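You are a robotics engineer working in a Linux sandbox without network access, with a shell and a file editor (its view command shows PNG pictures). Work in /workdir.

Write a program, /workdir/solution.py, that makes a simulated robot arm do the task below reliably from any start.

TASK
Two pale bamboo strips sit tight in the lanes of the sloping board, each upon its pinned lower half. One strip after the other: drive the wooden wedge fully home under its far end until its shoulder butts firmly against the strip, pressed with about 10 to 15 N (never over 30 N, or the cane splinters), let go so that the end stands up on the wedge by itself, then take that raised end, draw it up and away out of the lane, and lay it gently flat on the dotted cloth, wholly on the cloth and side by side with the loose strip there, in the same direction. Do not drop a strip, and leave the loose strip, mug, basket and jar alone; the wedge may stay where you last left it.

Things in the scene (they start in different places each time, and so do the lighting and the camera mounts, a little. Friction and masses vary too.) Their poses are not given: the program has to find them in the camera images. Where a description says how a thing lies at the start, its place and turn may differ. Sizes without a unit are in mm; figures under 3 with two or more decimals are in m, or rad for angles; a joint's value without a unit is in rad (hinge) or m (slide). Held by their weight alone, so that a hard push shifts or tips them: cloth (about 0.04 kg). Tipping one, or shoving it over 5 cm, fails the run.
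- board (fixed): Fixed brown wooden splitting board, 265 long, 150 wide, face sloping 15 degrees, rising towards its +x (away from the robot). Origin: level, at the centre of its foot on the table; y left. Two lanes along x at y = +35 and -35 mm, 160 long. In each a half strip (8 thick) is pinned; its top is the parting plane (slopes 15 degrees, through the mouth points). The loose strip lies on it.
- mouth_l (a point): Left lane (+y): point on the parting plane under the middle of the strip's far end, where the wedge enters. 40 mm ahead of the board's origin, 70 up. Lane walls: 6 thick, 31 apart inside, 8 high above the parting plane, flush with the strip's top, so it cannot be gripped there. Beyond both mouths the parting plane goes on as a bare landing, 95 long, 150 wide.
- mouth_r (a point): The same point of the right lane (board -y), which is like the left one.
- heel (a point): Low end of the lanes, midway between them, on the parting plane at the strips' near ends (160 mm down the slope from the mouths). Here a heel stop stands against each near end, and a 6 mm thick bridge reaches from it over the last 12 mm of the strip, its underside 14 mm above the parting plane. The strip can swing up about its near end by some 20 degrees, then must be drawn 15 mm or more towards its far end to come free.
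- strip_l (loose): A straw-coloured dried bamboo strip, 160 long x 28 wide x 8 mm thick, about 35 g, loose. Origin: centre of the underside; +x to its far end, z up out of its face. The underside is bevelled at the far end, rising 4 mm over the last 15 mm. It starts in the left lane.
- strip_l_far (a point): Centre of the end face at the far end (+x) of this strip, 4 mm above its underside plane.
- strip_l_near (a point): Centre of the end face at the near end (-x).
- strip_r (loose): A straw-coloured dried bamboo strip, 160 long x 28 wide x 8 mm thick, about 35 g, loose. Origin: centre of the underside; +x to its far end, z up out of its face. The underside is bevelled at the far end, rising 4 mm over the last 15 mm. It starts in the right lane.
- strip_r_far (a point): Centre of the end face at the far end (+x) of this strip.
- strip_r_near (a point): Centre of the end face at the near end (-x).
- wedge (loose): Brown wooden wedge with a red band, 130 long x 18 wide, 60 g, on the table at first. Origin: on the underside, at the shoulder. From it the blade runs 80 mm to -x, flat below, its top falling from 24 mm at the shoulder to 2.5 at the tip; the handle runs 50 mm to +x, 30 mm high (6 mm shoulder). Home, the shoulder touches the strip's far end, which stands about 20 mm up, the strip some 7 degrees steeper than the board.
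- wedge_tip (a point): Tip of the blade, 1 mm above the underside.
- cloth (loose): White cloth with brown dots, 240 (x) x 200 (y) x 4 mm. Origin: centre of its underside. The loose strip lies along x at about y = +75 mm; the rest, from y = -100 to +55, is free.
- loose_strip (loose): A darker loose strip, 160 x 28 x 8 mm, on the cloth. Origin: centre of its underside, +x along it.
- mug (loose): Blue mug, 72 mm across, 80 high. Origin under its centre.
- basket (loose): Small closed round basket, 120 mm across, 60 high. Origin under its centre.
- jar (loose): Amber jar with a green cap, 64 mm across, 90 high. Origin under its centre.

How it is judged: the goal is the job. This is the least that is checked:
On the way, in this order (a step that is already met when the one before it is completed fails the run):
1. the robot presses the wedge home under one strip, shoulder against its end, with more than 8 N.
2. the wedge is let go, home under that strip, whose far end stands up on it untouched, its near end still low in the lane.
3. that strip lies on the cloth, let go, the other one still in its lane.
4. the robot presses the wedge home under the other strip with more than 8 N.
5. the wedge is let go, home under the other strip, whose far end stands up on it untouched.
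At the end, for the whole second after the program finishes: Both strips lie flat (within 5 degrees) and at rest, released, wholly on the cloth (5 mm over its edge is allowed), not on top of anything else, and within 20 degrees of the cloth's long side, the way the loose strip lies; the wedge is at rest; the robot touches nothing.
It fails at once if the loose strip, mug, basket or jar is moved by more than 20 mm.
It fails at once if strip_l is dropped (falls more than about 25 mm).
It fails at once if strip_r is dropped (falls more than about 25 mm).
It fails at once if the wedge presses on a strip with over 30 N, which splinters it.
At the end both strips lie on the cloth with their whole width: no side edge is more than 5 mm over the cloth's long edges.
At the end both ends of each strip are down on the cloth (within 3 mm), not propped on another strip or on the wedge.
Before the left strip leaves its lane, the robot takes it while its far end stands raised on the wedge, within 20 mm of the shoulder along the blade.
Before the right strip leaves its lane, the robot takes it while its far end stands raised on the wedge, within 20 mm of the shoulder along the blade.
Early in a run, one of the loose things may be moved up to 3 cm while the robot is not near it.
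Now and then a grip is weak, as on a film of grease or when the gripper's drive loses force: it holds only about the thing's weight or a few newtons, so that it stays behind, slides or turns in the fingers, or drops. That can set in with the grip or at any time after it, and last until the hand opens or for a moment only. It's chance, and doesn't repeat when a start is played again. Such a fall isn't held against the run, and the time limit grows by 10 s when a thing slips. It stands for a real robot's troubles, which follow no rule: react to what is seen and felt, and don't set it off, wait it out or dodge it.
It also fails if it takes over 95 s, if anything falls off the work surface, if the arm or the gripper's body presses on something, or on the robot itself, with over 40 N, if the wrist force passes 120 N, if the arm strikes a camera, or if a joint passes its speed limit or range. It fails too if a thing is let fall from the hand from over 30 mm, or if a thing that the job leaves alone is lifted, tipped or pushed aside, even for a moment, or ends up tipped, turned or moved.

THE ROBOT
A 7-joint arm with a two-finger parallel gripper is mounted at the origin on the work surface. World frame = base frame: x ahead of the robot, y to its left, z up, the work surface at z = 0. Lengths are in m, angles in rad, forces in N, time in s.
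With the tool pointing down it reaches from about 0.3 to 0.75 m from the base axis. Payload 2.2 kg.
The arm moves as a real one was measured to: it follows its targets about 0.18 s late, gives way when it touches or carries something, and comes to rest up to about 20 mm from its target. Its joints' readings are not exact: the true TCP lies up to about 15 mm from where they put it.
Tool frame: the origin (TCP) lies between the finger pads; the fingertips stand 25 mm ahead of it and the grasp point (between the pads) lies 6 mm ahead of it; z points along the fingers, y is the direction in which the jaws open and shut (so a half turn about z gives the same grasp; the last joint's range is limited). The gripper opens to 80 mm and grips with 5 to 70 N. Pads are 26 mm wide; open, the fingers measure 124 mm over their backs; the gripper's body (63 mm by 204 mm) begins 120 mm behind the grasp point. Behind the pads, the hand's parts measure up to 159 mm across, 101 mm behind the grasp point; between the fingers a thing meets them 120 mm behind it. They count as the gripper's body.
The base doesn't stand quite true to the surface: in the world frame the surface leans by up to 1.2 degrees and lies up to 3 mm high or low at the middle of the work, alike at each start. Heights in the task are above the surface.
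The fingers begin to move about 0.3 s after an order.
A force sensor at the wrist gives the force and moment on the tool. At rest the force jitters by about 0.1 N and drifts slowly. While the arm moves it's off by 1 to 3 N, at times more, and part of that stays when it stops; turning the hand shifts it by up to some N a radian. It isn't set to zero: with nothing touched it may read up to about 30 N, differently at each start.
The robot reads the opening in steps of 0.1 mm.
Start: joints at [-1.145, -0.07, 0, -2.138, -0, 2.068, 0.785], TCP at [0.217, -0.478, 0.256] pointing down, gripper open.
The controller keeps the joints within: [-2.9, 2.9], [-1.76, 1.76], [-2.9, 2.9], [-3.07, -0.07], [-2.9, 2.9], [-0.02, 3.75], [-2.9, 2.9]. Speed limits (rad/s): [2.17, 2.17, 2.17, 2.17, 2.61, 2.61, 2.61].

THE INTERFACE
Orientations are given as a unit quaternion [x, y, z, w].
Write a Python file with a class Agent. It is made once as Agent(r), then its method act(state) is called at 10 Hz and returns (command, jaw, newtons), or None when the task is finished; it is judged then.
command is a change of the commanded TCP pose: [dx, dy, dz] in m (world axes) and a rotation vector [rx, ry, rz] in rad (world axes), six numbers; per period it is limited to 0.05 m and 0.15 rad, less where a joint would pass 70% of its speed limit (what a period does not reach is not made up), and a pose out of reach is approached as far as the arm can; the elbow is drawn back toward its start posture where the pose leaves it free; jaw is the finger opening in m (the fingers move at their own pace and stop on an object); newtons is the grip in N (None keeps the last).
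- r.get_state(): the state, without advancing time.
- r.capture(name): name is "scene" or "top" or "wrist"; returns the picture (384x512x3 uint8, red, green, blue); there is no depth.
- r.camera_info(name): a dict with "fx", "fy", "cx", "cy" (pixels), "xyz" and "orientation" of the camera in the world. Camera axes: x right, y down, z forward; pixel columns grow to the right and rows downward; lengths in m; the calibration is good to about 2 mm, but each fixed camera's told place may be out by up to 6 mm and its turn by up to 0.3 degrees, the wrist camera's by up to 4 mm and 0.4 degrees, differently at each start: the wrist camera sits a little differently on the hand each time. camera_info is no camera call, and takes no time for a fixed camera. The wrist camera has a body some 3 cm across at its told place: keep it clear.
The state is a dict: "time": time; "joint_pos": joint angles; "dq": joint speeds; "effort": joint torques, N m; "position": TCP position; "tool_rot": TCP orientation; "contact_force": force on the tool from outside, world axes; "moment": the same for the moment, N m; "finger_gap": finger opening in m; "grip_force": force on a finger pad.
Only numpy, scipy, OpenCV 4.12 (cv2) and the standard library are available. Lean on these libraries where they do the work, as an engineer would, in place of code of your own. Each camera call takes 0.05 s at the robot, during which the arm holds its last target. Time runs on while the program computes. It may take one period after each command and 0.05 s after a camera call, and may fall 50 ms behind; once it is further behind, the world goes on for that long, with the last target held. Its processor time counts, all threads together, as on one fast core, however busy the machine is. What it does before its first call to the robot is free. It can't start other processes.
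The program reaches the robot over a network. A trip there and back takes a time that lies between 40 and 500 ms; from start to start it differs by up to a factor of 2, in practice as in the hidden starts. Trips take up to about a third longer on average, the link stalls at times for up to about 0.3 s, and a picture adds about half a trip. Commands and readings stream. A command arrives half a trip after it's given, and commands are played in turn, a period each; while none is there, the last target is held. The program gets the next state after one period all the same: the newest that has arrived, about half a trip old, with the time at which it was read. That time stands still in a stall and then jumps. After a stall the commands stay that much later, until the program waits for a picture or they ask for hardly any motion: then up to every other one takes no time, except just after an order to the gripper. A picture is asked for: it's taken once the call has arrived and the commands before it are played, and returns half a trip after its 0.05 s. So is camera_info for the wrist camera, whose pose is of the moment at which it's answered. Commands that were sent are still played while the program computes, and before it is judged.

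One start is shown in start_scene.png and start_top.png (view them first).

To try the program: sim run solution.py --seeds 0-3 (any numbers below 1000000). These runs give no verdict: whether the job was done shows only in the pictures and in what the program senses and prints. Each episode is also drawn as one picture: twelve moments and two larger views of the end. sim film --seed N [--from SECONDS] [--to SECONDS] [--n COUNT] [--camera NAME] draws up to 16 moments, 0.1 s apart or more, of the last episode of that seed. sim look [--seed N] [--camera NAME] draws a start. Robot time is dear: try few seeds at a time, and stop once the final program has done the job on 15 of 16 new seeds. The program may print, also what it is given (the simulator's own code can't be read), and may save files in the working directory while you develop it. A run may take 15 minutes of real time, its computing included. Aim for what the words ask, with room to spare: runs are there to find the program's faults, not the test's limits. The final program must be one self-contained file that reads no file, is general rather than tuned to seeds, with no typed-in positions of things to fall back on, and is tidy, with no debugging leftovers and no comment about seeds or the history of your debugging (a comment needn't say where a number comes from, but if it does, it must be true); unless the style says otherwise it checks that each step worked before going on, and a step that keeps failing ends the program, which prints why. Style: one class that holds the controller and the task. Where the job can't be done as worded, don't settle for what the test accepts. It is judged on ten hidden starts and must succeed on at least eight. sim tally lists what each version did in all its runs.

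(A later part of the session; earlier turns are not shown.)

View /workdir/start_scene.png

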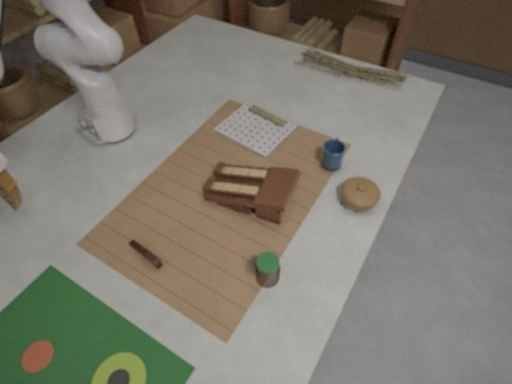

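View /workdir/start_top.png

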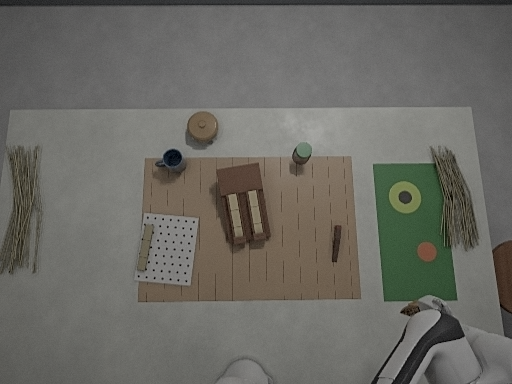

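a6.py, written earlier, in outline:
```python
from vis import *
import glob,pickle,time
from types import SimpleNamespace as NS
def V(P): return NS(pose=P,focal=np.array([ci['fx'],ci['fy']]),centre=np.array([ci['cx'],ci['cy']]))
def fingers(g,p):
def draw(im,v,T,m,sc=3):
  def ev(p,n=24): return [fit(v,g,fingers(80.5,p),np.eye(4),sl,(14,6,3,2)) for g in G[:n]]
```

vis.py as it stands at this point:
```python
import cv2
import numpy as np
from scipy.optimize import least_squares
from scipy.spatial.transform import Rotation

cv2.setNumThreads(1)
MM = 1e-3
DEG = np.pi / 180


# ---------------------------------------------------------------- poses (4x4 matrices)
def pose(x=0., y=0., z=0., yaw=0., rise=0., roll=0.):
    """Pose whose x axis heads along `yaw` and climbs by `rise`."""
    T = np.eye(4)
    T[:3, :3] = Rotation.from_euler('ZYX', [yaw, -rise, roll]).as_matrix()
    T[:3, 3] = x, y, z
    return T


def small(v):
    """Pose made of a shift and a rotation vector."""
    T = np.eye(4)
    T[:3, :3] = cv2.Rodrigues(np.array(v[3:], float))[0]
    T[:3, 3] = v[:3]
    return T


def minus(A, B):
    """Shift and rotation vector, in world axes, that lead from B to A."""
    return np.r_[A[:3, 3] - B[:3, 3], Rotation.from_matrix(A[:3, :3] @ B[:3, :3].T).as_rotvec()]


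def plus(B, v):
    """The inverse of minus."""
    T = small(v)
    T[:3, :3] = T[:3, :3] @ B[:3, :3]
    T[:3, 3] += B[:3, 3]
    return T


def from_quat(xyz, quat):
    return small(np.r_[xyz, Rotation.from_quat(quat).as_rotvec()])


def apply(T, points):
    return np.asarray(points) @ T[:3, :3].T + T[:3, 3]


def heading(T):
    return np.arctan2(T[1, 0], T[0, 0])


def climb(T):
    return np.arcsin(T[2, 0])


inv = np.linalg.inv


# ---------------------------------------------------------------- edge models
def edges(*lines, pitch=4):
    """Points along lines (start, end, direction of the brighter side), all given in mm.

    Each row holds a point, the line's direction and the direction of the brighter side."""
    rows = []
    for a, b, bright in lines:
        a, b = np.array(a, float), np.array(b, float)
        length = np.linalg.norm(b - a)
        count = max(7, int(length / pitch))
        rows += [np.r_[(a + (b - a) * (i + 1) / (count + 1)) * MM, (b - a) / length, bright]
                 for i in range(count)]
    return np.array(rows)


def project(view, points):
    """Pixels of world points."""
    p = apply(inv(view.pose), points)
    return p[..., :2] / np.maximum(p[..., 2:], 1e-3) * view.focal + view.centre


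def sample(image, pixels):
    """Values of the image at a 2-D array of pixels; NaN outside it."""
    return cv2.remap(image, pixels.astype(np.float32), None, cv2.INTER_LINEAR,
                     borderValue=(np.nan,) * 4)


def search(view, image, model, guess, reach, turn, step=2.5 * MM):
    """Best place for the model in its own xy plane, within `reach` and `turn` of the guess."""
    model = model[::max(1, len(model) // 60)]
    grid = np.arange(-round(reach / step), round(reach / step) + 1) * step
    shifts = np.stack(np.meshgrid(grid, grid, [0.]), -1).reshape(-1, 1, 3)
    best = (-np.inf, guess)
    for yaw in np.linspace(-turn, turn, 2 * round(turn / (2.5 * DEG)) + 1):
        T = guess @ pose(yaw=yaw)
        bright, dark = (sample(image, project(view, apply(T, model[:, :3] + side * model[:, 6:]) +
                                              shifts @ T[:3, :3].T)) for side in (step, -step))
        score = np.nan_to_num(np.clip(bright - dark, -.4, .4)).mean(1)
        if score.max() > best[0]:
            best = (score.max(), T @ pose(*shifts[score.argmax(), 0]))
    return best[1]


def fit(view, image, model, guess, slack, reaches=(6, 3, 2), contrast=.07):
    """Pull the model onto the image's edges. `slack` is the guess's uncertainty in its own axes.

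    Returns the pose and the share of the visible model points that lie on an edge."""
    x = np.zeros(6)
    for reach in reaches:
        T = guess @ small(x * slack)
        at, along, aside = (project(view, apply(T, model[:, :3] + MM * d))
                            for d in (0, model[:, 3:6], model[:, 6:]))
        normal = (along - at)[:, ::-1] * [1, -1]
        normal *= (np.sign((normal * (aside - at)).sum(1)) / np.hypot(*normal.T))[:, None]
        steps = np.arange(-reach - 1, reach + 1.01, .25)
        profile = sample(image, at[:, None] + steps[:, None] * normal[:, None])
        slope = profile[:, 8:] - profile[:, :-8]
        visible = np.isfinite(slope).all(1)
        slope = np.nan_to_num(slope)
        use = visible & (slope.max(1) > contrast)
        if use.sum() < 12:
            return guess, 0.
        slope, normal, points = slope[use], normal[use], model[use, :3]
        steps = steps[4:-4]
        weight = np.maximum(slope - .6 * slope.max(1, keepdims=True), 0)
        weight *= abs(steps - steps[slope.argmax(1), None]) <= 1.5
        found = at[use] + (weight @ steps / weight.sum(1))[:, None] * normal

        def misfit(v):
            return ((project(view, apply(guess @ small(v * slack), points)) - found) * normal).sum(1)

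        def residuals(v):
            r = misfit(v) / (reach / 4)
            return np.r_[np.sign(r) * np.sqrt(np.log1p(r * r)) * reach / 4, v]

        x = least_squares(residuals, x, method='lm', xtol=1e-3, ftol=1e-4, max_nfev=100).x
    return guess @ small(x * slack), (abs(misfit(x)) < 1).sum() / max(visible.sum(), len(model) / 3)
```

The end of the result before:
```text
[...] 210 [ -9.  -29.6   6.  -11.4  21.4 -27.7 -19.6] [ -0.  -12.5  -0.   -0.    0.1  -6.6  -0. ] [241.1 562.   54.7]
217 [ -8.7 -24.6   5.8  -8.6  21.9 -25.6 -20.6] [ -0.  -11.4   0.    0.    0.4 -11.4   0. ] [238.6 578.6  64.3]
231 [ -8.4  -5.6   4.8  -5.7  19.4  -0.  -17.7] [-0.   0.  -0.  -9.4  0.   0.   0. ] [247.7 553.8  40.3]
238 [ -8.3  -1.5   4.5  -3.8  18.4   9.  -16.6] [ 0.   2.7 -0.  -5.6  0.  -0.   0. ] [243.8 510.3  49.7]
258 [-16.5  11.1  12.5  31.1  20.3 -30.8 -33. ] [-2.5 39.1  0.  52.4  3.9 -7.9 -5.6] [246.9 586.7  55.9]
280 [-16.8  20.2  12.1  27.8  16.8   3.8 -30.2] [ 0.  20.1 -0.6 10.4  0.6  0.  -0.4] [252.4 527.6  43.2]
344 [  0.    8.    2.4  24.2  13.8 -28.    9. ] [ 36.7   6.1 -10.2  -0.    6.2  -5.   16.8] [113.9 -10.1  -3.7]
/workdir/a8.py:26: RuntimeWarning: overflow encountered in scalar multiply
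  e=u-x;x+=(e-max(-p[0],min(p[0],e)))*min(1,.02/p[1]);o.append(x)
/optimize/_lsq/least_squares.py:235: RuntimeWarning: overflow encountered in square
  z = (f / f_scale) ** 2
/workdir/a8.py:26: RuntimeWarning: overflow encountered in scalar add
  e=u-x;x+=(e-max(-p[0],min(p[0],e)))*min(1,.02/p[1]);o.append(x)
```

```bash
cd /workdir; python3 - <<'E'
import pickle,glob,cv2,numpy as np
o=[]
for f in sorted(glob.glob('d/p1_*')):
    log,pics=pickle.load(open(f,'rb'))
    for i in (2,3,7):
        im=pics[i][1].astype('f');r,g,b=cv2.split(im)
        red=(r-g-2*np.maximum(g-b,0))/(r+40);st=(g-(r+b)/2)/(g+20)
        print(red.max(),(red>.25).sum(),(red>.3).sum())
        if i!=2:o.append(np.vstack([np.clip(red*500,0,255),np.clip(128+st*900,0,255),np.clip((np.log(g+30)+3*st-4)*140,0,255)]))
cv2.imwrite('m.png',np.hstack(o).astype(np.uint8))
E
cat > a9.py <<'E'
from a6 import *
for f in sorted(glob.glob('d/p1_*')):
    log,pics=pickle.load(open(f,'rb'))
    for i in(2,3):
        im=pics[i][1].astype('f');r,g,b=cv2.split(im);red=(r-g-2*np.maximum(g-b,0))/(r+40)
        v,u=np.nonzero(red[:,200:350]>.3);u=int(u.mean())+200;v=int(v.mean());print(u,v,im[v-12:v+8,u-3:u+4,0].mean(1).round(), im[v,u-17:u+18,0].round())
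E
python3 a9.py
```

View /workdir/m.png

```text
0.27272728 2 0
0.30414745 94 3
0.12666667 0 0
0.31683168 112 41
0.33333334 118 52
0.2857143 2 0
/workdir/a9.py:6: RuntimeWarning: Mean of empty slice.
  v,u=np.nonzero(red[:,200:350]>.3);u=int(u.mean())+200;v=int(v.mean());print(u,v,im[v-12:v+8,u-3:u+4,0].mean(1).round(), im[v,u-17:u+18,0].round())
numpy/_core/_methods.py:144: RuntimeWarning: invalid value encountered in scalar divide
  ret = ret.dtype.type(ret / rcount)
Traceback (most recent call last):
  File "/workdir/a9.py", line 6, in <module>
    v,u=np.nonzero(red[:,200:350]>.3);u=int(u.mean())+200;v=int(v.mean());print(u,v,im[v-12:v+8,u-3:u+4,0].mean(1).round(), im[v,u-17:u+18,0].round())
                                        ~~~^^^^^^^^^^
ValueError: cannot convert float NaN to integer
```

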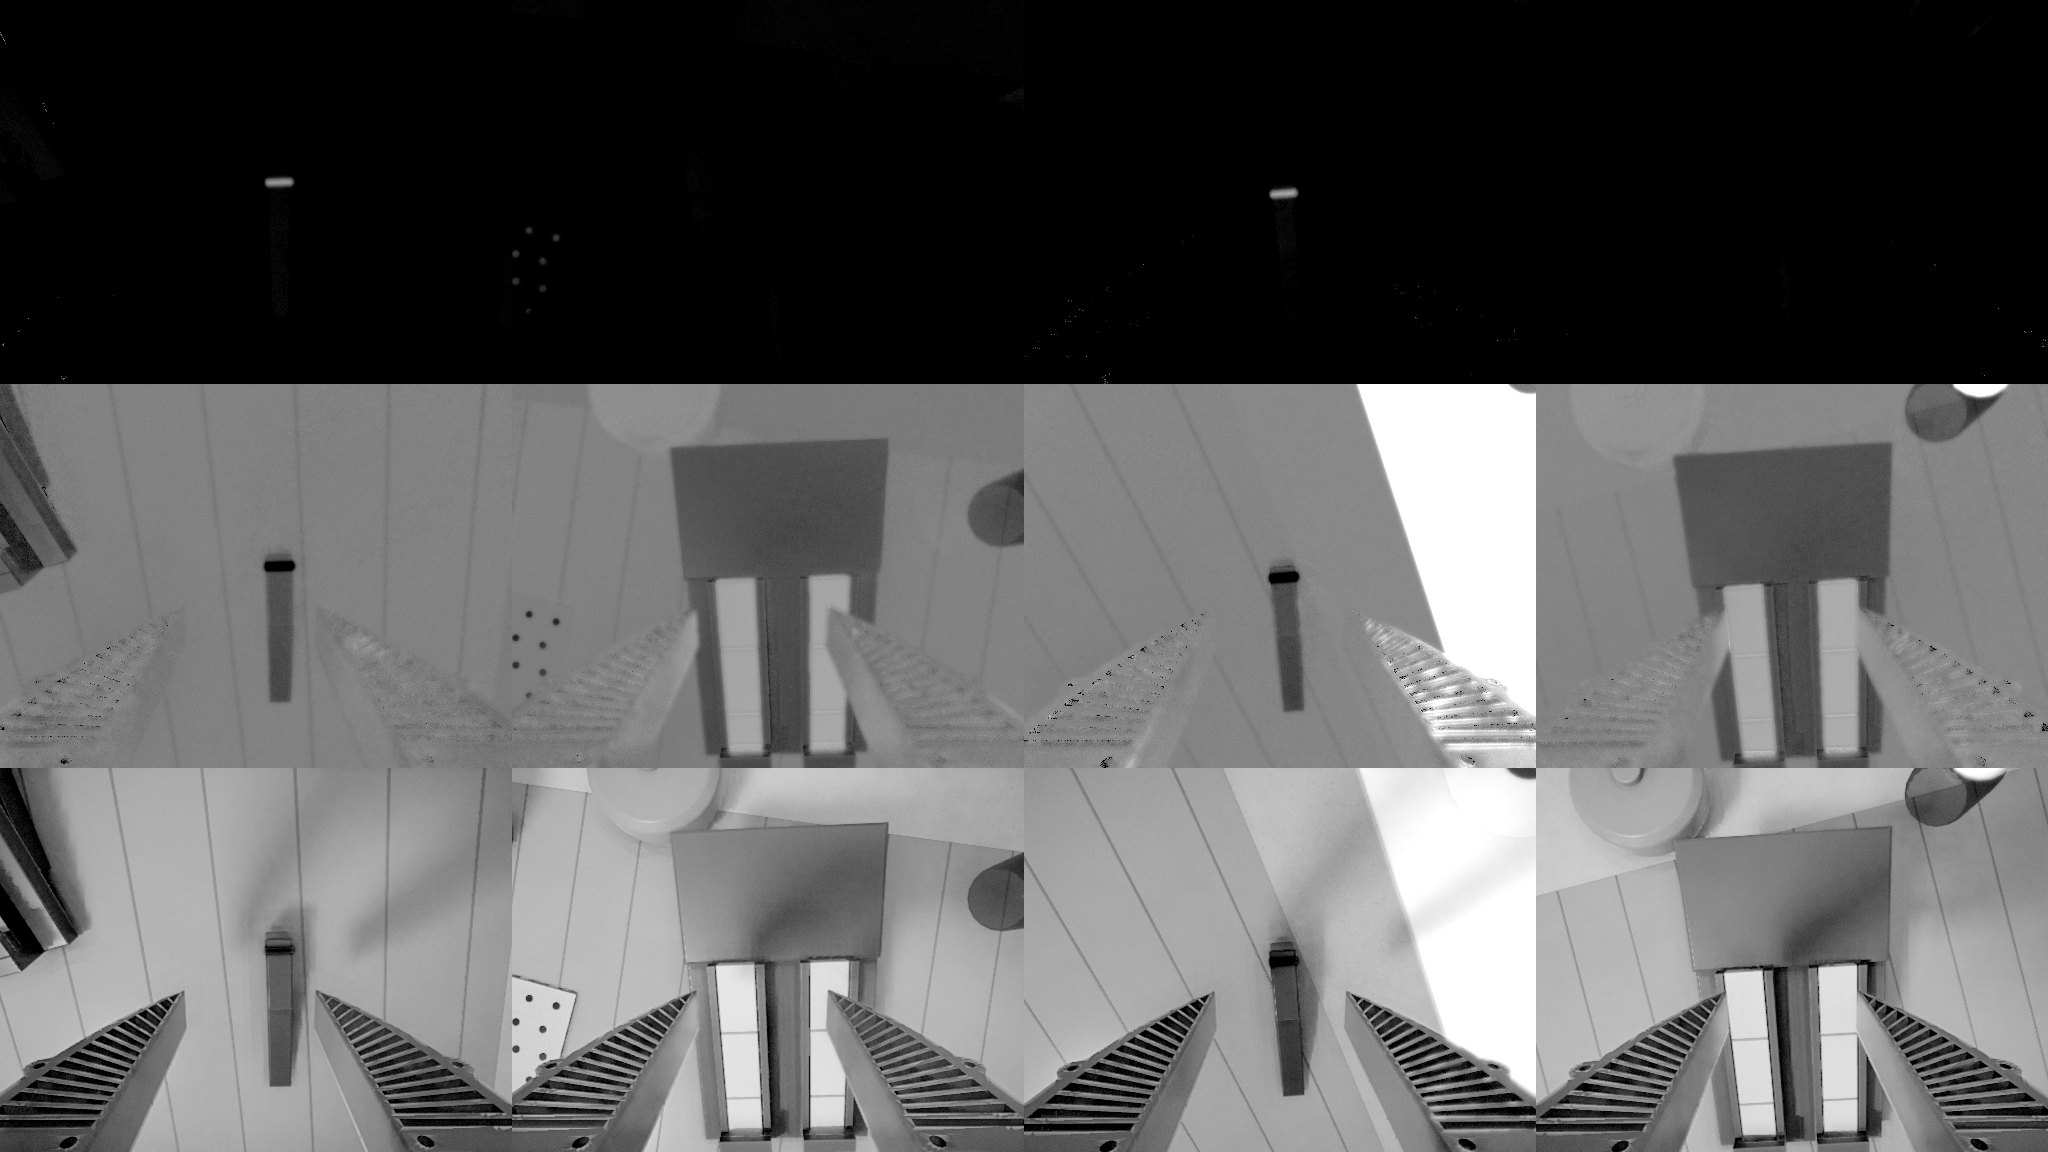

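```bash
cd /workdir; cat > solution.py <<'E'
"""Wedge two bamboo strips up out of their lanes and lay them on the cloth.

The top camera gives rough places. The wrist camera, calibrated on the fingers, measures each thing
relative to the hand just before it is handled, and the wrist force closes the last millimetres.
"""
from collections import deque
from types import SimpleNamespace

import cv2
import numpy as np
from numpy.linalg import inv, norm
from scipy.optimize import least_squares
from scipy.spatial.transform import Rotation

cv2.setNumThreads(1)
MM = 1e-3
DEG = np.pi / 180

# The things. The board's frame lies in the parting plane, midway between the mouths, x up the slope.
# A strip's frame is under the middle of its far end, the wedge's under its shoulder.
SLOPE = 15 * DEG
LANES = {'left': .035, 'right': -.035}
STRIP_LENGTH, STRIP_WIDTH, WEDGE_WIDTH, BLADE = .160, .028, .018, .080
STRIP_RISE = 7.9 * DEG                      # of a strip on the wedge when that is home
BAND = np.array([.042, 0, .030])            # middle of the red band, on top of the handle
CLOTH_TOP = .004

# The job.
PRESS, PRESS_DOWN = 13., 3.                 # N, along the lane and onto the parting plane
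WEDGE_GRIP, STRIP_GRIP = 60., 35.           # N
TRIES = 4

# The arm: link length, offset and twist (quarter turns), then by how much each joint's target has to
# lead it, for its load and either way for its friction.
LINKS = [(0, .333, 0), (0, 0, -1), (0, .316, 1), (.0825, 0, 1), (-.0825, .384, -1), (0, 0, 1), (.088, 0, 1)]
LOAD_LEAD = np.array([0, -6.5, 0, 6, -2, -9, 2]) * 1e-3
FRICTION_LEAD = np.array([2, 16, 2, 18, 18, 15, 23]) * 1e-3
FINGERTIP = .025                            # ahead of the TCP
WEIGH = np.array([1, 1, 1, .1, .1, .1])     # makes turns comparable with shifts


class Retry(Exception):
    """A step did not work and may be tried again."""


class GiveUp(Exception):
    """The job cannot go on."""


# ---------------------------------------------------------------- poses (4x4 matrices)
def pose(x=0., y=0., z=0., yaw=0., rise=0., roll=0.):
    """Pose whose x axis heads along `yaw` and climbs by `rise`."""
    T = np.eye(4)
    T[:3, :3] = Rotation.from_euler('ZYX', [yaw, -rise, roll]).as_matrix()
    T[:3, 3] = x, y, z
    return T


def from_vector(v):
    """Pose made of a shift and a rotation vector."""
    T = np.eye(4)
    T[:3, :3] = cv2.Rodrigues(np.array(v[3:], float))[0]
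    T[:3, 3] = v[:3]
    return T


def from_quat(xyz, quat):
    return from_vector(np.r_[xyz, Rotation.from_quat(quat).as_rotvec()])


def minus(A, B):
    """Shift and rotation vector, in world axes, that lead from B to A."""
    return np.r_[A[:3, 3] - B[:3, 3], Rotation.from_matrix(A[:3, :3] @ B[:3, :3].T).as_rotvec()]


def plus(B, v):
    """The inverse of minus."""
    T = from_vector(v)
    T[:3, :3] = T[:3, :3] @ B[:3, :3]
    T[:3, 3] += B[:3, 3]
    return T


def apply(T, points):
    return np.asarray(points) @ T[:3, :3].T + T[:3, 3]


def heading(T):
    return np.arctan2(T[1, 0], T[0, 0])


def climb(T):
    return np.arcsin(np.clip(T[2, 0], -1, 1))


def at_height(T, z):
    return pose(z=z - T[2, 3]) @ T


def tips(x, y, z):
    """Tool pose, pointing down, that has the middle of the fingertips at the given point."""
    return pose(x, y, z + FINGERTIP, roll=np.pi)


WEDGE_HOLD = tips(.022, 0, .008)
STRIP_HOLD = tips(-.018, 0, -.003)


def jacobian(joints, tcp):
    T, columns = np.eye(4), []
    for (length, offset, twist), angle in zip(LINKS, joints):
        T = T @ from_vector([length, 0, 0, twist * np.pi / 2, 0, 0]) @ from_vector([0, 0, offset, 0, 0, angle])
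        columns.append(np.r_[np.cross(T[:3, 2], tcp - T[:3, 3]), T[:3, 2]])
    return np.array(columns).T


# ---------------------------------------------------------------- edge models, in mm
def edges(*lines, pitch=4):
    """Points along lines (start, end, direction of the brighter side) and their mirror images in y.

    Each row holds a point, its line's direction and the direction of the brighter side."""
    rows = []
    for a, b, bright in np.array(lines, float):
        count = max(5, int(norm(b - a) / pitch))
        rows += [np.r_[p * MM, (b - a) / norm(b - a), bright] for p in np.linspace(a, b, count + 2)[1:-1]]
    return np.vstack([rows, np.array(rows) * np.tile([1, -1, 1], 3)])


def placed(T, model):
    return np.hstack([apply(T, model[:, :3]), model[:, 3:6] @ T[:3, :3].T, model[:, 6:] @ T[:3, :3].T])


def finger_edges(gap):
    y = gap / MM / 2
    return edges(((12.5, y, 25), (-12.5, y, 25), (0, -1, 0)), ((-12.5, y, 25), (-13, y, -50), (0, -1, 0)),
                 ((12.5, y + 3, 25), (13, y + 16.5, -15), (0, 1, 0)), pitch=2)


def wedge_edges(eye):
    """The wedge's outline as seen from a point in its frame."""
    model = edges(((-80, 9, 2.5), (0, 9, 24), (0, 1, 0)), ((0, 9, 30), (38, 9, 30), (0, 1, 0)),
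                  ((-80, 0, 2.5), (-80, 9, 2.5), (-1, 0, 0)))
    model[model[:, 7] * eye[1] > WEDGE_WIDTH / 2, 2] = 0
    return model


LANDING = edges(((0, 75, 0), (95, 75, 0), (0, 1, 0)), ((95, 0, 0), (95, 75, 0), (1, 0, 0)))
STRIP = edges(((0, 14, 8), (-140, 14, 8), (0, -1, 0)), ((0, 0, 8), (0, 14, 8), (-1, 0, 0)))
CLOTH = edges(((-120, 100, 4), (120, 100, 4), (0, -1, 0)), ((120, 0, 4), (120, 100, 4), (-1, 0, 0)),
              ((-120, 0, 4), (-120, 100, 4), (1, 0, 0)), pitch=8)


# ---------------------------------------------------------------- pictures
def make_view(picture, info, camera):
    """A picture's geometry and the channels in which the things stand out."""
    r, g, b = cv2.split(picture.astype(np.float32))
    straw = np.minimum((g - (r + b) / 2) / (g + 20), .2)
    return SimpleNamespace(
        pose=camera, focal=np.array([info['fx'], info['fy']]), centre=np.array([info['cx'], info['cy']]),
        straw=straw, pale=np.log(g + 30) + 3 * straw, blue=b, white=2 * np.log(b + 30) - np.log(r + 30),
        red=cv2.GaussianBlur((r - g - np.maximum(g - b, 0)) / (r + 60), (0, 0), 1))


def project(view, points):
    """Pixels of world points."""
    p = (points - view.pose[:3, 3]) @ view.pose[:3, :3]
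    return p[..., :2] / np.maximum(p[..., 2:], 1e-3) * view.focal + view.centre


def unproject(view, pixels, frame, z):
    """Where the pixels' rays meet the plane at height z of a frame, in that frame."""
    camera = inv(frame) @ view.pose
    rays = np.insert((pixels - view.centre) / view.focal, 2, 1, axis=-1) @ camera[:3, :3].T
    return camera[:3, 3] + rays * (z - camera[2, 3]) / rays[..., 2:]


def sample(image, pixels):
    """Values of the image at a 2-D array of pixels; NaN outside it."""
    return cv2.remap(image, pixels.astype(np.float32), None, cv2.INTER_LINEAR, borderValue=np.nan)


def plane_grid(xs, ys, z):
    return np.stack(np.meshgrid(xs, ys, [z]), -1)[:, :, 0]


def match(view, image, z, boxes, half, turn):
    """Find a pattern of boxes (x0, x1, y0, y1, shade) that lies at height z. Returns pose and score."""
    step = .004
    grid = plane_grid(np.arange(.15, .95, step), np.arange(-.65, .65, step), z)
    flat = sample(cv2.GaussianBlur(image, (0, 0), .5), project(view, grid))
    flat = np.nan_to_num(flat, nan=np.nanmedian(flat))
    n = int(half / step)
    patch = plane_grid(*[np.arange(-n, n + 1) * step] * 2, 0)
    best = (None, -1)
    for yaw in np.arange(-turn, turn, 3 * DEG):
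        x, y, _ = np.moveaxis(apply(pose(yaw=-yaw), patch), -1, 0)
        pattern = np.zeros_like(x)
        for x0, x1, y0, y1, shade in boxes:
            pattern += (shade - pattern) * np.clip(np.min([x - x0, x1 - x, y - y0, y1 - y], 0) / step + .5, 0, 1)
        scores = cv2.matchTemplate(flat, pattern.astype(np.float32), cv2.TM_CCOEFF_NORMED)
        _, score, _, (column, row) = cv2.minMaxLoc(scores)
        if score > best[1]:
            best = (pose(*grid[row + n, column + n, :2], yaw=yaw), score)
    return best


def search(view, image, model, guesses, reach=0., step=2.5 * MM):
    """The guess, shifted by up to `reach` in its own xy plane, at which the model's edges show best."""
    model = model[::max(1, len(model) // 60)]
    axis = np.arange(-round(reach / step), round(reach / step) + 1) * step
    shifts = plane_grid(axis, axis, 0.).reshape(-1, 1, 3)
    best = (-np.inf, None)
    for T in guesses:
        bright, dark = (sample(image, project(view, apply(T, model[:, :3] + side * model[:, 6:] + shifts)))
                        for side in (step, -step))
        score = np.nan_to_num(np.clip(bright - dark, -.5, .5)).mean(1)
        if score.max() > best[0]:
            best = (score.max(), T @ pose(*shifts[score.argmax(), 0]))
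    return best[1]


def turned(T, turn, step=2.5 * DEG, about=(0, 0, 0)):
    """The pose turned either way by up to `turn` around one of its points."""
    pivot = pose(*about)
    return [T @ pivot @ pose(yaw=yaw) @ inv(pivot) for yaw in np.arange(-turn, turn + step / 2, step)]


def fit(view, image, model, guess, slack, reaches=(5, 3, 2), mark=None):
    """Pull a model onto the image's edges, and one of its points onto a pixel if `mark` gives both.

    `slack` is the guess's uncertainty along and about its own axes, in mm and degrees.
    Returns the pose and the share of the visible model that lies on an edge."""
    slack = np.array(slack) * np.repeat([MM, DEG], 3)
    x = np.zeros(6)
    for reach in reaches:
        T = guess @ from_vector(x * slack)
        at, along, aside = (project(view, apply(T, model[:, :3] + MM * d)) for d in (0, model[:, 3:6], model[:, 6:]))
        normal = (along - at)[:, ::-1] * [1, -1]
        normal *= (np.sign((normal * (aside - at)).sum(1)) / norm(normal, axis=1))[:, None]
        steps = np.arange(-reach - 1, reach + 1.01, .25)
        profile = sample(image, at[:, None] + steps[:, None] * normal[:, None])
        rise, steps = profile[:, 8:] - profile[:, :-8], steps[4:-4]
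        visible = np.isfinite(rise[:, abs(steps) <= 1]).all(1)
        rise = np.nan_to_num(rise)
        use = visible & (rise.max(1) > .06)
        if use.sum() < 8:
            return guess, 0.
        rise, normal, points = rise[use], normal[use], model[use, :3]
        weight = np.maximum(rise - .6 * rise.max(1, keepdims=True), 0)
        weight *= abs(steps - steps[rise.argmax(1), None]) <= 1.5
        found = at[use] + (weight @ steps / weight.sum(1))[:, None] * normal

        def misfit(T):
            return ((project(view, apply(T, points)) - found) * normal).sum(1)

        def residuals(v):
            T = guess @ from_vector(v * slack)
            r = misfit(T) / (reach / 4)
            pinned = 2 * (project(view, apply(T, mark[0])) - mark[1]) if mark else []
            return np.r_[np.sign(r) * np.sqrt(np.log1p(r * r)) * reach / 4, pinned, v]

        x = least_squares(residuals, x, method='lm', xtol=1e-3, ftol=1e-4, max_nfev=100).x
    T = guess @ from_vector(x * slack)
    return T, (abs(misfit(T)) < 1).sum() / max(visible.sum(), len(model) / 3)


def find_band(view, wedge, reach):
    """Pixel of the wedge's red band, looked for within `reach` of where the given pose has it, or None."""
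    red = np.nan_to_num(view.red)
    pixels = np.argwhere(red > .17)[:, ::-1]
    pixels = pixels[norm(unproject(view, pixels, wedge, BAND[2]) - BAND, axis=1) < reach]
    if len(pixels) < 6:
        return None
    column, row = pixels[red[pixels[:, 1], pixels[:, 0]].argmax()]
    labels = cv2.connectedComponents((red > .65 * red[row, column]).astype(np.uint8))[1]
    return np.argwhere(labels == labels[row, column]).mean(0)[::-1]


class Agent:
    """The controller and the task. Steps are generators that yield one command per period."""

    def __init__(self, r):
        self.r = r
        self.state = r.get_state()
        self.jaw, self.grip = .08, WEDGE_GRIP
        self.hand_twist = np.eye(4)             # how the real hand is turned against its reading
        self.commanded = self.reading()
        self.path = deque([self.commanded] * 7, maxlen=7)
        self.lead = -LOAD_LEAD
        self.error = np.zeros(6)
        self.last_time = -1.
        self.tare = np.zeros(3)
        self.held_width = None
        self.wrist_info = self.mount = None
        self.board = self.wedge = self.cloth = self.strip = None
        self.board_sightings = []
        self.flat_strips = set(LANES.values())
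        self.steps = self.job()

    def act(self, state):
        self.state = state
        try:
            return next(self.steps, None)
        except (GiveUp, Retry) as reason:
            print(f'Stopped: {reason}')
            return None

    # ------------------------------------------------------------ motion
    def reading(self):
        return from_quat(self.state['position'], self.state['tool_rot'])

    def hand(self):
        return self.reading() @ self.hand_twist

    def goal(self):
        return self.path[-1] @ self.hand_twist

    def force(self, frame):
        """Force on the hand since the last zero_force, in a frame's axes."""
        return (self.state['contact_force'] - self.tare) @ frame[:3, :3]

    def zero_force(self):
        self.tare = np.array(self.state['contact_force'])

    def path_error(self):
        """From the hand to the nearest point of the stretch of its path that it should now be on."""
        reading = self.reading()
        old, new = minus(self.path[-5], reading), minus(self.path[-3], reading)
        stretch = (new - old) * WEIGH
        return old + (new - old) * np.clip(-(old * WEIGH) @ stretch / (stretch @ stretch + 1e-12), 0, 1)

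    def track(self, goal, blocked=()):
        """The command for one period. Errors along the `blocked` directions are left alone."""
        target = goal @ inv(self.hand_twist)
        J = jacobian(self.state['joint_pos'], self.state['position'])
        to_joints = np.linalg.pinv(J)
        self.error = self.path_error()
        for direction in blocked:
            self.error[:3] -= direction * (self.error[:3] @ direction)
        if self.state['time'] > self.last_time and norm(minus(target, self.path[-6]) * WEIGH) < .04:
            error = to_joints @ self.error
            self.shift_lead(2 * (error - np.clip(error, -.0015, .0015)), .6)
            self.lead = np.clip(self.lead + .22 * np.clip(error, -.01, .01), -FRICTION_LEAD - .02, FRICTION_LEAD + .02)
        self.shift_lead(to_joints @ minus(target, self.path[-1]) * FRICTION_LEAD / .002, 1)
        self.last_time = self.state['time']
        self.path.append(target)
        command = minus(plus(target, J @ (LOAD_LEAD + self.lead)), self.commanded)
        command /= max(1, norm(command[:3]) / .049, norm(command[3:]) / .14, abs(to_joints @ command).max() / .135)
        self.commanded = plus(self.commanded, command)
        if self.held_width and self.state['finger_gap'] < self.held_width - .006:
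            self.held_width = None
            raise Retry('it slipped out of the fingers')
        return command, self.jaw, self.grip

    def shift_lead(self, change, share):
        """Take up the joints' friction bands in the direction of `change`, as far as a share of them."""
        limit = share * FRICTION_LEAD
        self.lead = np.clip(self.lead + change, np.minimum(self.lead, -limit), np.maximum(self.lead, limit))

    def move(self, *goals, speed=.3, limit=25.):
        """Pass smoothly through the poses; back off if the force changes by more than `limit`."""
        points = [self.goal(), *goals]
        legs = [minus(b, a) for a, b in zip(points, goals)]
        marks = np.cumsum([0] + [max(norm(leg[:3]), .35 * norm(leg[3:]), 1e-6) for leg in legs])
        count = int(np.ceil(10 * max(marks[-1] / speed, 2 * np.sqrt(marks[-1]))))
        before = np.array(self.state['contact_force'])
        for t in np.arange(1, count + 1) / count:
            push = self.state['contact_force'] - before
            if norm(push) > limit:
                yield self.track(pose(*push / norm(push) * .005) @ self.hand())
                yield from self.wait(.5)
                raise Retry('the hand met something on its way')
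            place = np.interp(t * t * (3 - 2 * t) * marks[-1], marks, range(len(marks)))
            leg = min(int(place), len(legs) - 1)
            yield self.track(plus(points[leg], legs[leg] * (place - leg)))

    def wait(self, seconds, blocked=()):
        for _ in range(round(10 * seconds)):
            yield self.track(self.goal(), blocked)

    def settle(self, within=np.inf, seconds=1.2):
        """Wait for the hand to be still and, for a while, to come `within` a distance of its goal."""
        yield from self.wait(.3)
        for count in range(30):
            before, then = self.reading(), self.state['time']
            yield self.track(self.goal())
            still = norm(minus(self.reading(), before) * WEIGH) < .012 * min(self.state['time'] - then, .1)
            miss = norm(minus(self.goal(), self.hand()) * WEIGH)
            if still and (miss < min(within, .012) or count >= 10 * seconds):
                return

    def touch_down(self, frame, depth, newtons):
        """Sink along the frame's z, by `depth` at most, until something pushes back."""
        start = self.goal()
        for sunk in np.arange(.0015, depth, .0015):
            if self.force(frame)[2] > newtons:
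                break
            yield self.track(pose(*-sunk * frame[:3, 2]) @ start)
        else:
            raise Retry('no surface was felt')
        overshoot = minus(self.hand(), self.goal())[:3] @ frame[:3, 2]
        self.path.extend([pose(*overshoot * frame[:3, 2]) @ self.path[-1]] * len(self.path))

    def close_on(self, width, newtons):
        self.jaw, self.grip = 0., newtons
        for _ in range(25):
            yield self.track(self.goal(), np.eye(3) if self.state['finger_gap'] < width + .004 else ())
            if self.state['grip_force'] > .6 * newtons and self.state['finger_gap'] < width + .002:
                break
            if _ > 11: break
        if abs(self.state['finger_gap'] - width) > .003:
            raise Retry(f"the fingers shut to {self.state['finger_gap'] / MM:.0f} mm, not {width / MM:.0f}")
        self.held_width = width

    def open_to(self, gap):
        self.held_width, self.jaw = None, gap
        enough = min(gap - .002, self.state['finger_gap'] + .01)
        for _ in range(20):
            if self.state['finger_gap'] >= enough:
                return
            yield self.track(self.goal(), np.eye(3))
        raise GiveUp('the fingers do not open')

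    # ------------------------------------------------------------ seeing
    def survey(self):
        """Rough places of the things, from the top camera."""
        info = self.r.camera_info('top')
        view = make_view(self.r.capture('top'), info, from_quat(info['xyz'], info['orientation']))
        board = match(view, view.pale, .06, [(-.125, .135, -.075, .075, -1), (-.105, .04, .021, .049, .7),
                                             (-.105, .04, -.049, -.021, .7)], .17, 45 * DEG)
        wedge = match(view, view.pale, .015, [(-.065, .065, -.011, .011, -1)], .075, 75 * DEG)
        cloth = match(view, cv2.medianBlur(view.white - np.log(view.blue + 30), 5), CLOTH_TOP,
                      [(-.12, .12, -.1, .1, 1), (-.08, .08, .061, .089, 0)], .15, 45 * DEG)
        for name, (_, score) in (('board', board), ('wedge', wedge), ('cloth', cloth)):
            if score < .35:
                raise GiveUp(f'the top camera does not show the {name}')
        self.board = board[0] @ pose(.04, 0, .07, rise=SLOPE)
        self.wedge = wedge[0] @ pose(.015)
        self.cloth = cloth[0]

    def calibrate(self):
        """Find how the wrist camera sits on the hand from the outline of the open fingers."""
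        self.wrist_info = info = self.r.camera_info('wrist')
        told = inv(self.reading()) @ from_quat(info['xyz'], info['orientation'])
        view = make_view(self.r.capture('wrist'), info, told)
        fingers, share = fit(view, view.blue / np.percentile(view.blue, 75).astype(np.float32),
                             finger_edges(self.state['finger_gap']), np.eye(4), (4, 4, 4, .2, .2, .2), (14, 6, 3, 2))
        if share < .4:
            raise GiveUp('the wrist camera does not show the fingers')
        self.mount = inv(fingers) @ told

    def look(self):
        """A wrist picture with the fingers blanked out."""
        picture = self.r.capture('wrist')
        self.state = self.r.get_state()
        view = make_view(picture, self.wrist_info, self.hand() @ self.mount)
        hidden = np.zeros(picture.shape[:2], np.uint8)
        for side in (1, -1):
            corners = [(x, side * (self.state['finger_gap'] / 2 + y), z) for x in (-.0135, .014)
                       for y, z in ((0, .026), (.005, .026), (0, -.1), (.056, -.1))]
            outline = cv2.convexHull(project(view, apply(self.hand(), corners)).round().astype(np.int32))
            cv2.fillConvexPoly(hidden, outline, 1)
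        for image in (view.straw, view.pale, view.white, view.red):
            image[hidden > 0] = np.nan
        return view

    def see_board(self, view):
        model = np.vstack([LANDING] + [placed(pose(y=y), STRIP) for y in self.flat_strips])
        if self.board_sightings:
            guess, slack = search(view, view.pale, model, [self.board], .0075), (5, 5, 3, .3, .3, .5)
        else:
            guess, slack = search(view, view.pale, model, turned(self.board, 7.5 * DEG), .03), (9, 9, 9, 1, 1, 3)
        board, share = fit(view, view.pale, model, guess, slack, (7, 3, 2))
        if share < .4:
            raise Retry('the board is not where it was expected')
        if not self.board_sightings:
            self.cloth = pose(*minus(board, self.board)[:3]) @ self.cloth
        self.board = board

    def sight_board(self):
        """Measure the board, and from how it seems to shift between sightings, the twist of the hand."""
        view = self.look()
        self.see_board(view)
        seen = inv(self.hand()) @ self.board
        self.board_sightings.append((self.reading(), seen))

        def scatter(v):
            twist = from_vector(np.r_[0, 0, 0, v])
            places = np.array([(reading @ twist @ board)[:3, 3] for reading, board in self.board_sightings])
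            return np.r_[(places - places.mean(0)).ravel() / (.5 * MM), v / ([1, 1, 2] * np.array(DEG))]

        self.hand_twist = from_vector(np.r_[0, 0, 0, least_squares(scatter, np.zeros(3)).x])
        self.board = self.hand() @ seen
        view.pose = self.hand() @ self.mount
        return view

    def see_wedge(self, view, reach, turn):
        pixel = find_band(view, self.wedge, reach)
        if pixel is None:
            raise Retry('the wedge is not where it was expected')
        guess = self.wedge @ pose(*unproject(view, pixel, self.wedge, BAND[2]) - BAND)
        model = wedge_edges(apply(inv(guess), view.pose[:3, 3]))
        guess = search(view, view.pale, model, turned(guess, turn, DEG, BAND))
        on_board = climb(guess) > SLOPE / 2
        slack = (9, 9, .1, .05, .05, 3) if on_board else (9, 9, 6, .3, .3, 3)
        wedge, share = fit(view, view.pale, model, guess, slack, mark=(BAND, pixel))
        if share < .2:
            raise Retry("the wedge's outline was not found")
        self.wedge = wedge

    def see_raised_strip(self, view, lane):
        """Measure a strip that has its near end in its lane. Returns how steeply it stands."""
        heel, to_end = self.board @ pose(-STRIP_LENGTH, lane), pose(STRIP_LENGTH)
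        model = placed(to_end, STRIP)
        fits = [fit(view, view.pale, model, heel @ pose(rise=rise), (.5, 1, .1, .1, 3, 1), (4, 2))
                for rise in (STRIP_RISE, STRIP_RISE / 2, 0)]
        strip, share = max(fits, key=lambda result: result[1])
        if share < .4:
            raise Retry('the strip is not in its lane')
        self.strip = strip @ to_end
        return climb(inv(heel) @ strip)

    def see_cloth(self, view):
        guess = search(view, view.white, CLOTH, turned(self.cloth, 9 * DEG, 3 * DEG), .05, 4 * MM)
        cloth, share = fit(view, view.white, CLOTH, guess, (9, 9, 6, .7, .7, 3), (8, 3, 2))
        if share < .35:
            raise Retry('the cloth is not where it was expected')
        self.cloth = cloth

    def free_place(self, view):
        """The cloth's y at which a strip lies beside those already there, with room for a finger."""
        ys = np.arange(-.094, .094, .002)
        straw = sample(view.straw, project(view, apply(self.cloth, plane_grid(np.arange(-.1, .1, .002), ys, .012))))
        taken = ys[(straw > np.nanpercentile(straw, 30) + .035).sum(1) > 8]
        return max(min([*taken, .061]) - .037, -.075)

    # ------------------------------------------------------------ the task
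    def job(self):
        self.survey()
        self.calibrate()
        for name, lane in LANES.items():
            yield from self.take_wedge()
            yield from self.bring_wedge(lane)
            yield from self.drive_wedge(lane)
            yield from self.let_wedge_go(lane)
            yield from self.draw_strip(lane)
            yield from self.lay_strip()
        print('Both strips lie on the cloth.')

    def travel(self, goal, speed=.3):
        """Go to a pose, keeping the fingertips above the board and all that stands on the table."""
        start = self.goal()
        high = max(.165, start[2, 3], goal[2, 3])
        way = minus(goal, start)
        yield from self.move(at_height(plus(start, .15 * way), high), at_height(plus(start, .85 * way), high), goal,
                             speed=speed)

    def take_wedge(self):
        self.jaw = .056
        on_board = climb(self.wedge) > SLOPE / 2
        yield from self.travel(self.wedge @ tips(.012, 0, .05 if on_board else .07))
        yield from self.settle()
        view = self.sight_board() if on_board else self.look()
        self.see_wedge(view, .065, 10 * DEG if on_board else 30 * DEG)
        if not on_board:
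            yield from self.move(self.wedge @ pose(z=.032) @ WEDGE_HOLD)
            yield from self.settle()
            self.see_wedge(self.look(), .015, 4 * DEG)
        else:
            yield from self.move(self.wedge @ pose(z=.032) @ WEDGE_HOLD)
        self.jaw = .04
        yield from self.move(self.wedge @ WEDGE_HOLD, speed=.06, limit=10)
        yield from self.settle(.002, .6)
        yield from self.close_on(WEDGE_WIDTH, WEDGE_GRIP)
        self.hold = inv(self.wedge) @ self.hand()
        self.hold = pose(self.hold[0, 3], 0, self.hold[2, 3], rise=climb(self.hold), roll=np.pi)

    def blade_pose(self, lane, tip, height, pitch):
        """Hand pose that has the wedge's tip at the given place in front of a lane, pitched tip down."""
        return self.board @ pose(tip, lane, height, rise=pitch) @ pose(BLADE) @ self.hold

    def bring_wedge(self, lane):
        if not self.board_sightings:
            over = self.board @ tips(-.05, 0, .055)
            yield from self.move(at_height(self.goal(), .14), at_height(plus(self.goal(), .4 * minus(over, self.goal())), .16), over)
            yield from self.settle()
            self.sight_board()
            yield from self.move(self.board @ tips(.03, lane / 2, .04))
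            yield from self.settle()
            self.sight_board()
        else:
            yield from self.move(pose(*.025 * self.board[:3, 2]) @ self.goal(), speed=.08)
        yield from self.move(self.blade_pose(lane, .02, .022, 3 * DEG), self.blade_pose(lane, .014, .006, 3 * DEG), speed=.15)
        yield from self.settle(.002)
        self.look()
        self.zero_force()
        yield from self.touch_down(self.board, .025, 1.5)

    def drive_wedge(self, lane):
        axes = self.board[:3, :3].T
        tip, _, height = apply(inv(self.board) @ self.goal() @ inv(self.hold), (-BLADE, 0, 0))
        self.flat_strips.discard(lane)
        pressed = 0
        for _ in range(120):
            along, _, up = self.force(self.board)
            shoulder = (inv(self.board) @ self.hand() @ inv(self.hold))[0, 3]
            if along > 8 and shoulder > .008:
                raise Retry('the wedge stuck')
            pressed = pressed + 1 if along > PRESS - 1.5 else 0
            if pressed >= 3:
                break
            if self.state['time'] > self.last_time:
                height += np.clip(.12 * MM * (up - PRESS_DOWN), -.4 * MM, .6 * MM)
                if tip > -.008:
                    tip -= .002
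                elif tip > -BLADE + .006:
                    tip -= min(.005, .0012 + .35 * (tip + BLADE - .006))
                else:
                    tip -= np.clip(.09 * MM * (PRESS - along), -MM, MM)
            pitch = np.interp(tip, (-.06, -.015), (.7 * DEG, 3 * DEG))
            yield self.track(self.blade_pose(lane, tip, height, pitch), axes[[0, 2]])
        else:
            raise Retry('the wedge did not come home')
        yield self.track(self.blade_pose(lane, shoulder - BLADE - .001, height, pitch), axes[[0, 2]])
        yield from self.wait(.1, axes)

    def let_wedge_go(self, lane):
        self.wedge = self.board @ pose(0, lane)
        yield from self.open_to(.056)
        yield from self.move(self.board @ tips(.015, lane, .024), self.board @ tips(-.02, lane, .036), speed=.1)
        yield from self.settle()
        view = self.sight_board()
        rise = self.see_raised_strip(view, lane)
        pixel = find_band(view, self.wedge, .05)
        print('rise', rise / DEG, 'wedge', (unproject(view, pixel, self.wedge, BAND[2]) - BAND) / MM)

    def draw_strip(self, lane):
        self.jaw = .044
        heel = self.board @ pose(-STRIP_LENGTH, (inv(self.board) @ self.strip)[1, 3])

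        def held(rise, drawn=0., lifted=0.):
            return heel @ pose(rise=rise) @ pose(STRIP_LENGTH + drawn, 0, lifted) @ STRIP_HOLD

        yield from self.move(held(STRIP_RISE), speed=.05, limit=10)
        yield from self.settle(.0015)
        yield from self.close_on(STRIP_WIDTH, STRIP_GRIP)
        yield from self.move(held(12 * DEG), held(12 * DEG, .026), speed=.04, limit=12)
        yield from self.move(held(10 * DEG, .034, .03), speed=.1, limit=12)

    def lay_strip(self):
        yield from self.travel(self.cloth @ tips(0, 0, .075), .25)
        yield from self.settle()
        view = self.look()
        self.see_cloth(view)
        hidden = project(view, apply(self.hand(), [(x, y, .014) for x in (-.16, .03) for y in (-.018, .018)]))
        cv2.fillConvexPoly(view.straw, cv2.convexHull(hidden.astype(np.int32)), np.nan)
        place = self.cloth @ pose(STRIP_LENGTH / 2, self.free_place(view), CLOTH_TOP)
        yield from self.move(place @ pose(z=.03) @ STRIP_HOLD, place @ pose(z=.01, rise=DEG) @ STRIP_HOLD, speed=.12)
        yield from self.settle(.004, .5)
        self.zero_force()
        yield from self.touch_down(self.cloth, .028, 1.8)
        yield from self.open_to(.044)
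        yield from self.move(place @ pose(z=.06) @ STRIP_HOLD)
        self.jaw = .056
        yield from self.settle()
        view = self.look()
        strip, share = fit(view, 6 * view.straw, STRIP, search(view, 6 * view.straw, STRIP, turned(place, 5 * DEG), .02), (9, 9, 1, .2, .2, 3))
        print('laid', (inv(self.cloth) @ strip)[:3, 3] / MM, heading(inv(self.cloth) @ strip) / DEG, share)
E
cat > devtail.py <<'E'


# ======== development wrapper
import pickle as _pk, time as _tm, sys as _sys, traceback as _tb
np.set_printoptions(precision=1,suppress=True,linewidth=200)
_D=dict(log=[],pics=[],fits=[])
_mv=make_view
def make_view(p,i,c):
    _D['pics'].append((p,i,c,_A.state,_A.hand())); return _mv(p,i,c)
_fit=fit
def fit(view,image,model,guess,*a,**k):
    T,q=_fit(view,image,model,guess,*a,**k); n=_sys._getframe(1).f_code.co_name
    _D['fits'].append((len(_D['pics'])-1,n,project(view,apply(T,model[:,:3])),q,T,guess)); return T,q
_Base=Agent
class Agent(_Base):
    def act(s,st):
        global _A; _A=s
        try: c=super().act(st)
        except Exception: _tb.print_exc(file=_sys.stdout); c=None
        g=s.steps;n=[]
        while g is not None and getattr(g,'gi_frame',None): n.append(g.gi_code.co_name); g=g.gi_yieldfrom
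        _D['log'].append(dict(st=s.state,n=n[1:],goal=s.goal(),hand=s.hand(),board=s.board,cloth=s.cloth,wedge=s.wedge,lead=s.lead,tare=s.tare,tw=s.hand_twist,mount=s.mount))
        if c is None or (st['time']>85 and len(_D['log'])%40==0):
            name='d/r_%06d.pkl'%(abs(_D['pics'][0][2][:3,3].sum())*1e7%1e6); _pk.dump(_D,open(name,'wb'))
            print(name,'twist',minus(s.hand_twist,np.eye(4))[3:]/DEG)
        return c
E
cat > go.sh <<'E'
cat solution.py devtail.py > dev.py; sim run dev.py --seeds $1
E
cat > show.py <<'E'
import sys,pickle
from solution import *
np.set_printoptions(precision=1,suppress=True,linewidth=220,floatmode='fixed',sign=' ')
D=pickle.load(open('d/r_%s.pkl'%sys.argv[1],'rb'));U=np.repeat([1e3,57.3],3)
if sys.argv[2]=='p':
    idx=[int(a) for a in sys.argv[3:]] or range(1,len(D['pics']));o=[]
    sc=1 if len(idx)>9 else 1.5
    for i in idx:
        im=cv2.resize(D['pics'][i][0][...,::-1],None,fx=sc,fy=sc)
        for k,n,px,q,T,G in D['fits']:
            if k==i:
                print(i,'%.1f'%D['pics'][i][3]['time'],n,'%.2f'%q,T[:3,3]*1e3,Rotation.from_matrix(T[:3,:3]).as_euler('ZYX')*57.3)
                for u,v in np.round((px+.5)*sc-.5).astype(int):
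                    if 0<=u<im.shape[1] and 0<=v<im.shape[0]: im[v:v+2,u]=(255,0,0)
        im=im[:,int(56*sc):int(456*sc)].copy();cv2.putText(im,'%d t=%.1f'%(i,D['pics'][i][3]['time']),(5,15),0,.5,(0,0,255));o.append(im)
    w=5 if sc==1 else 3
    o+=[o[0]*0]*(-len(o)%w);cv2.imwrite('m.png',np.vstack([np.hstack(o[i:i+w]) for i in range(0,len(o),w)]))
else:
    a,b=map(float,sys.argv[3:5]) if len(sys.argv)>3 else (0,0);L=D['log']
    for l,nx in zip(L,L[1:]+L[:1]):
        t=l['st']['time']
        if a<=t<=b or (b==0 and l['n']!=nx['n']):
            B=inv(l['cloth'] if 'lay_strip' in l['n'] else l['board'])
            print('%.1f'%t,'/'.join(l['n'][-2:])[:26].ljust(26),apply(B@l['hand'],[0,0,.025])*1e3,minus(B@l['hand'],B@l['goal'])*U,B[:3,:3]@(l['st']['contact_force']-l['tare']),'%.1f %.0f'%(l['st']['finger_gap']*1e3,l['st']['grip_force']))
E
sh go.sh 0
```

```text
seed 0: ran (29.17 s, 0.09 s of it while the program computed)
  peaks (forces smoothed over 0.04 s; joint_speed as a share of its limit): {'wrist_N': 12.01, 'joint_speed': 0.42}
  printed:
    Stopped: the wedge did not come home
    d/r_884306.pkl twist [-0.3 -0.7  2.3]
seed 0 drawn, picture: /workdir/pics/film_7_0.png
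1 run
```

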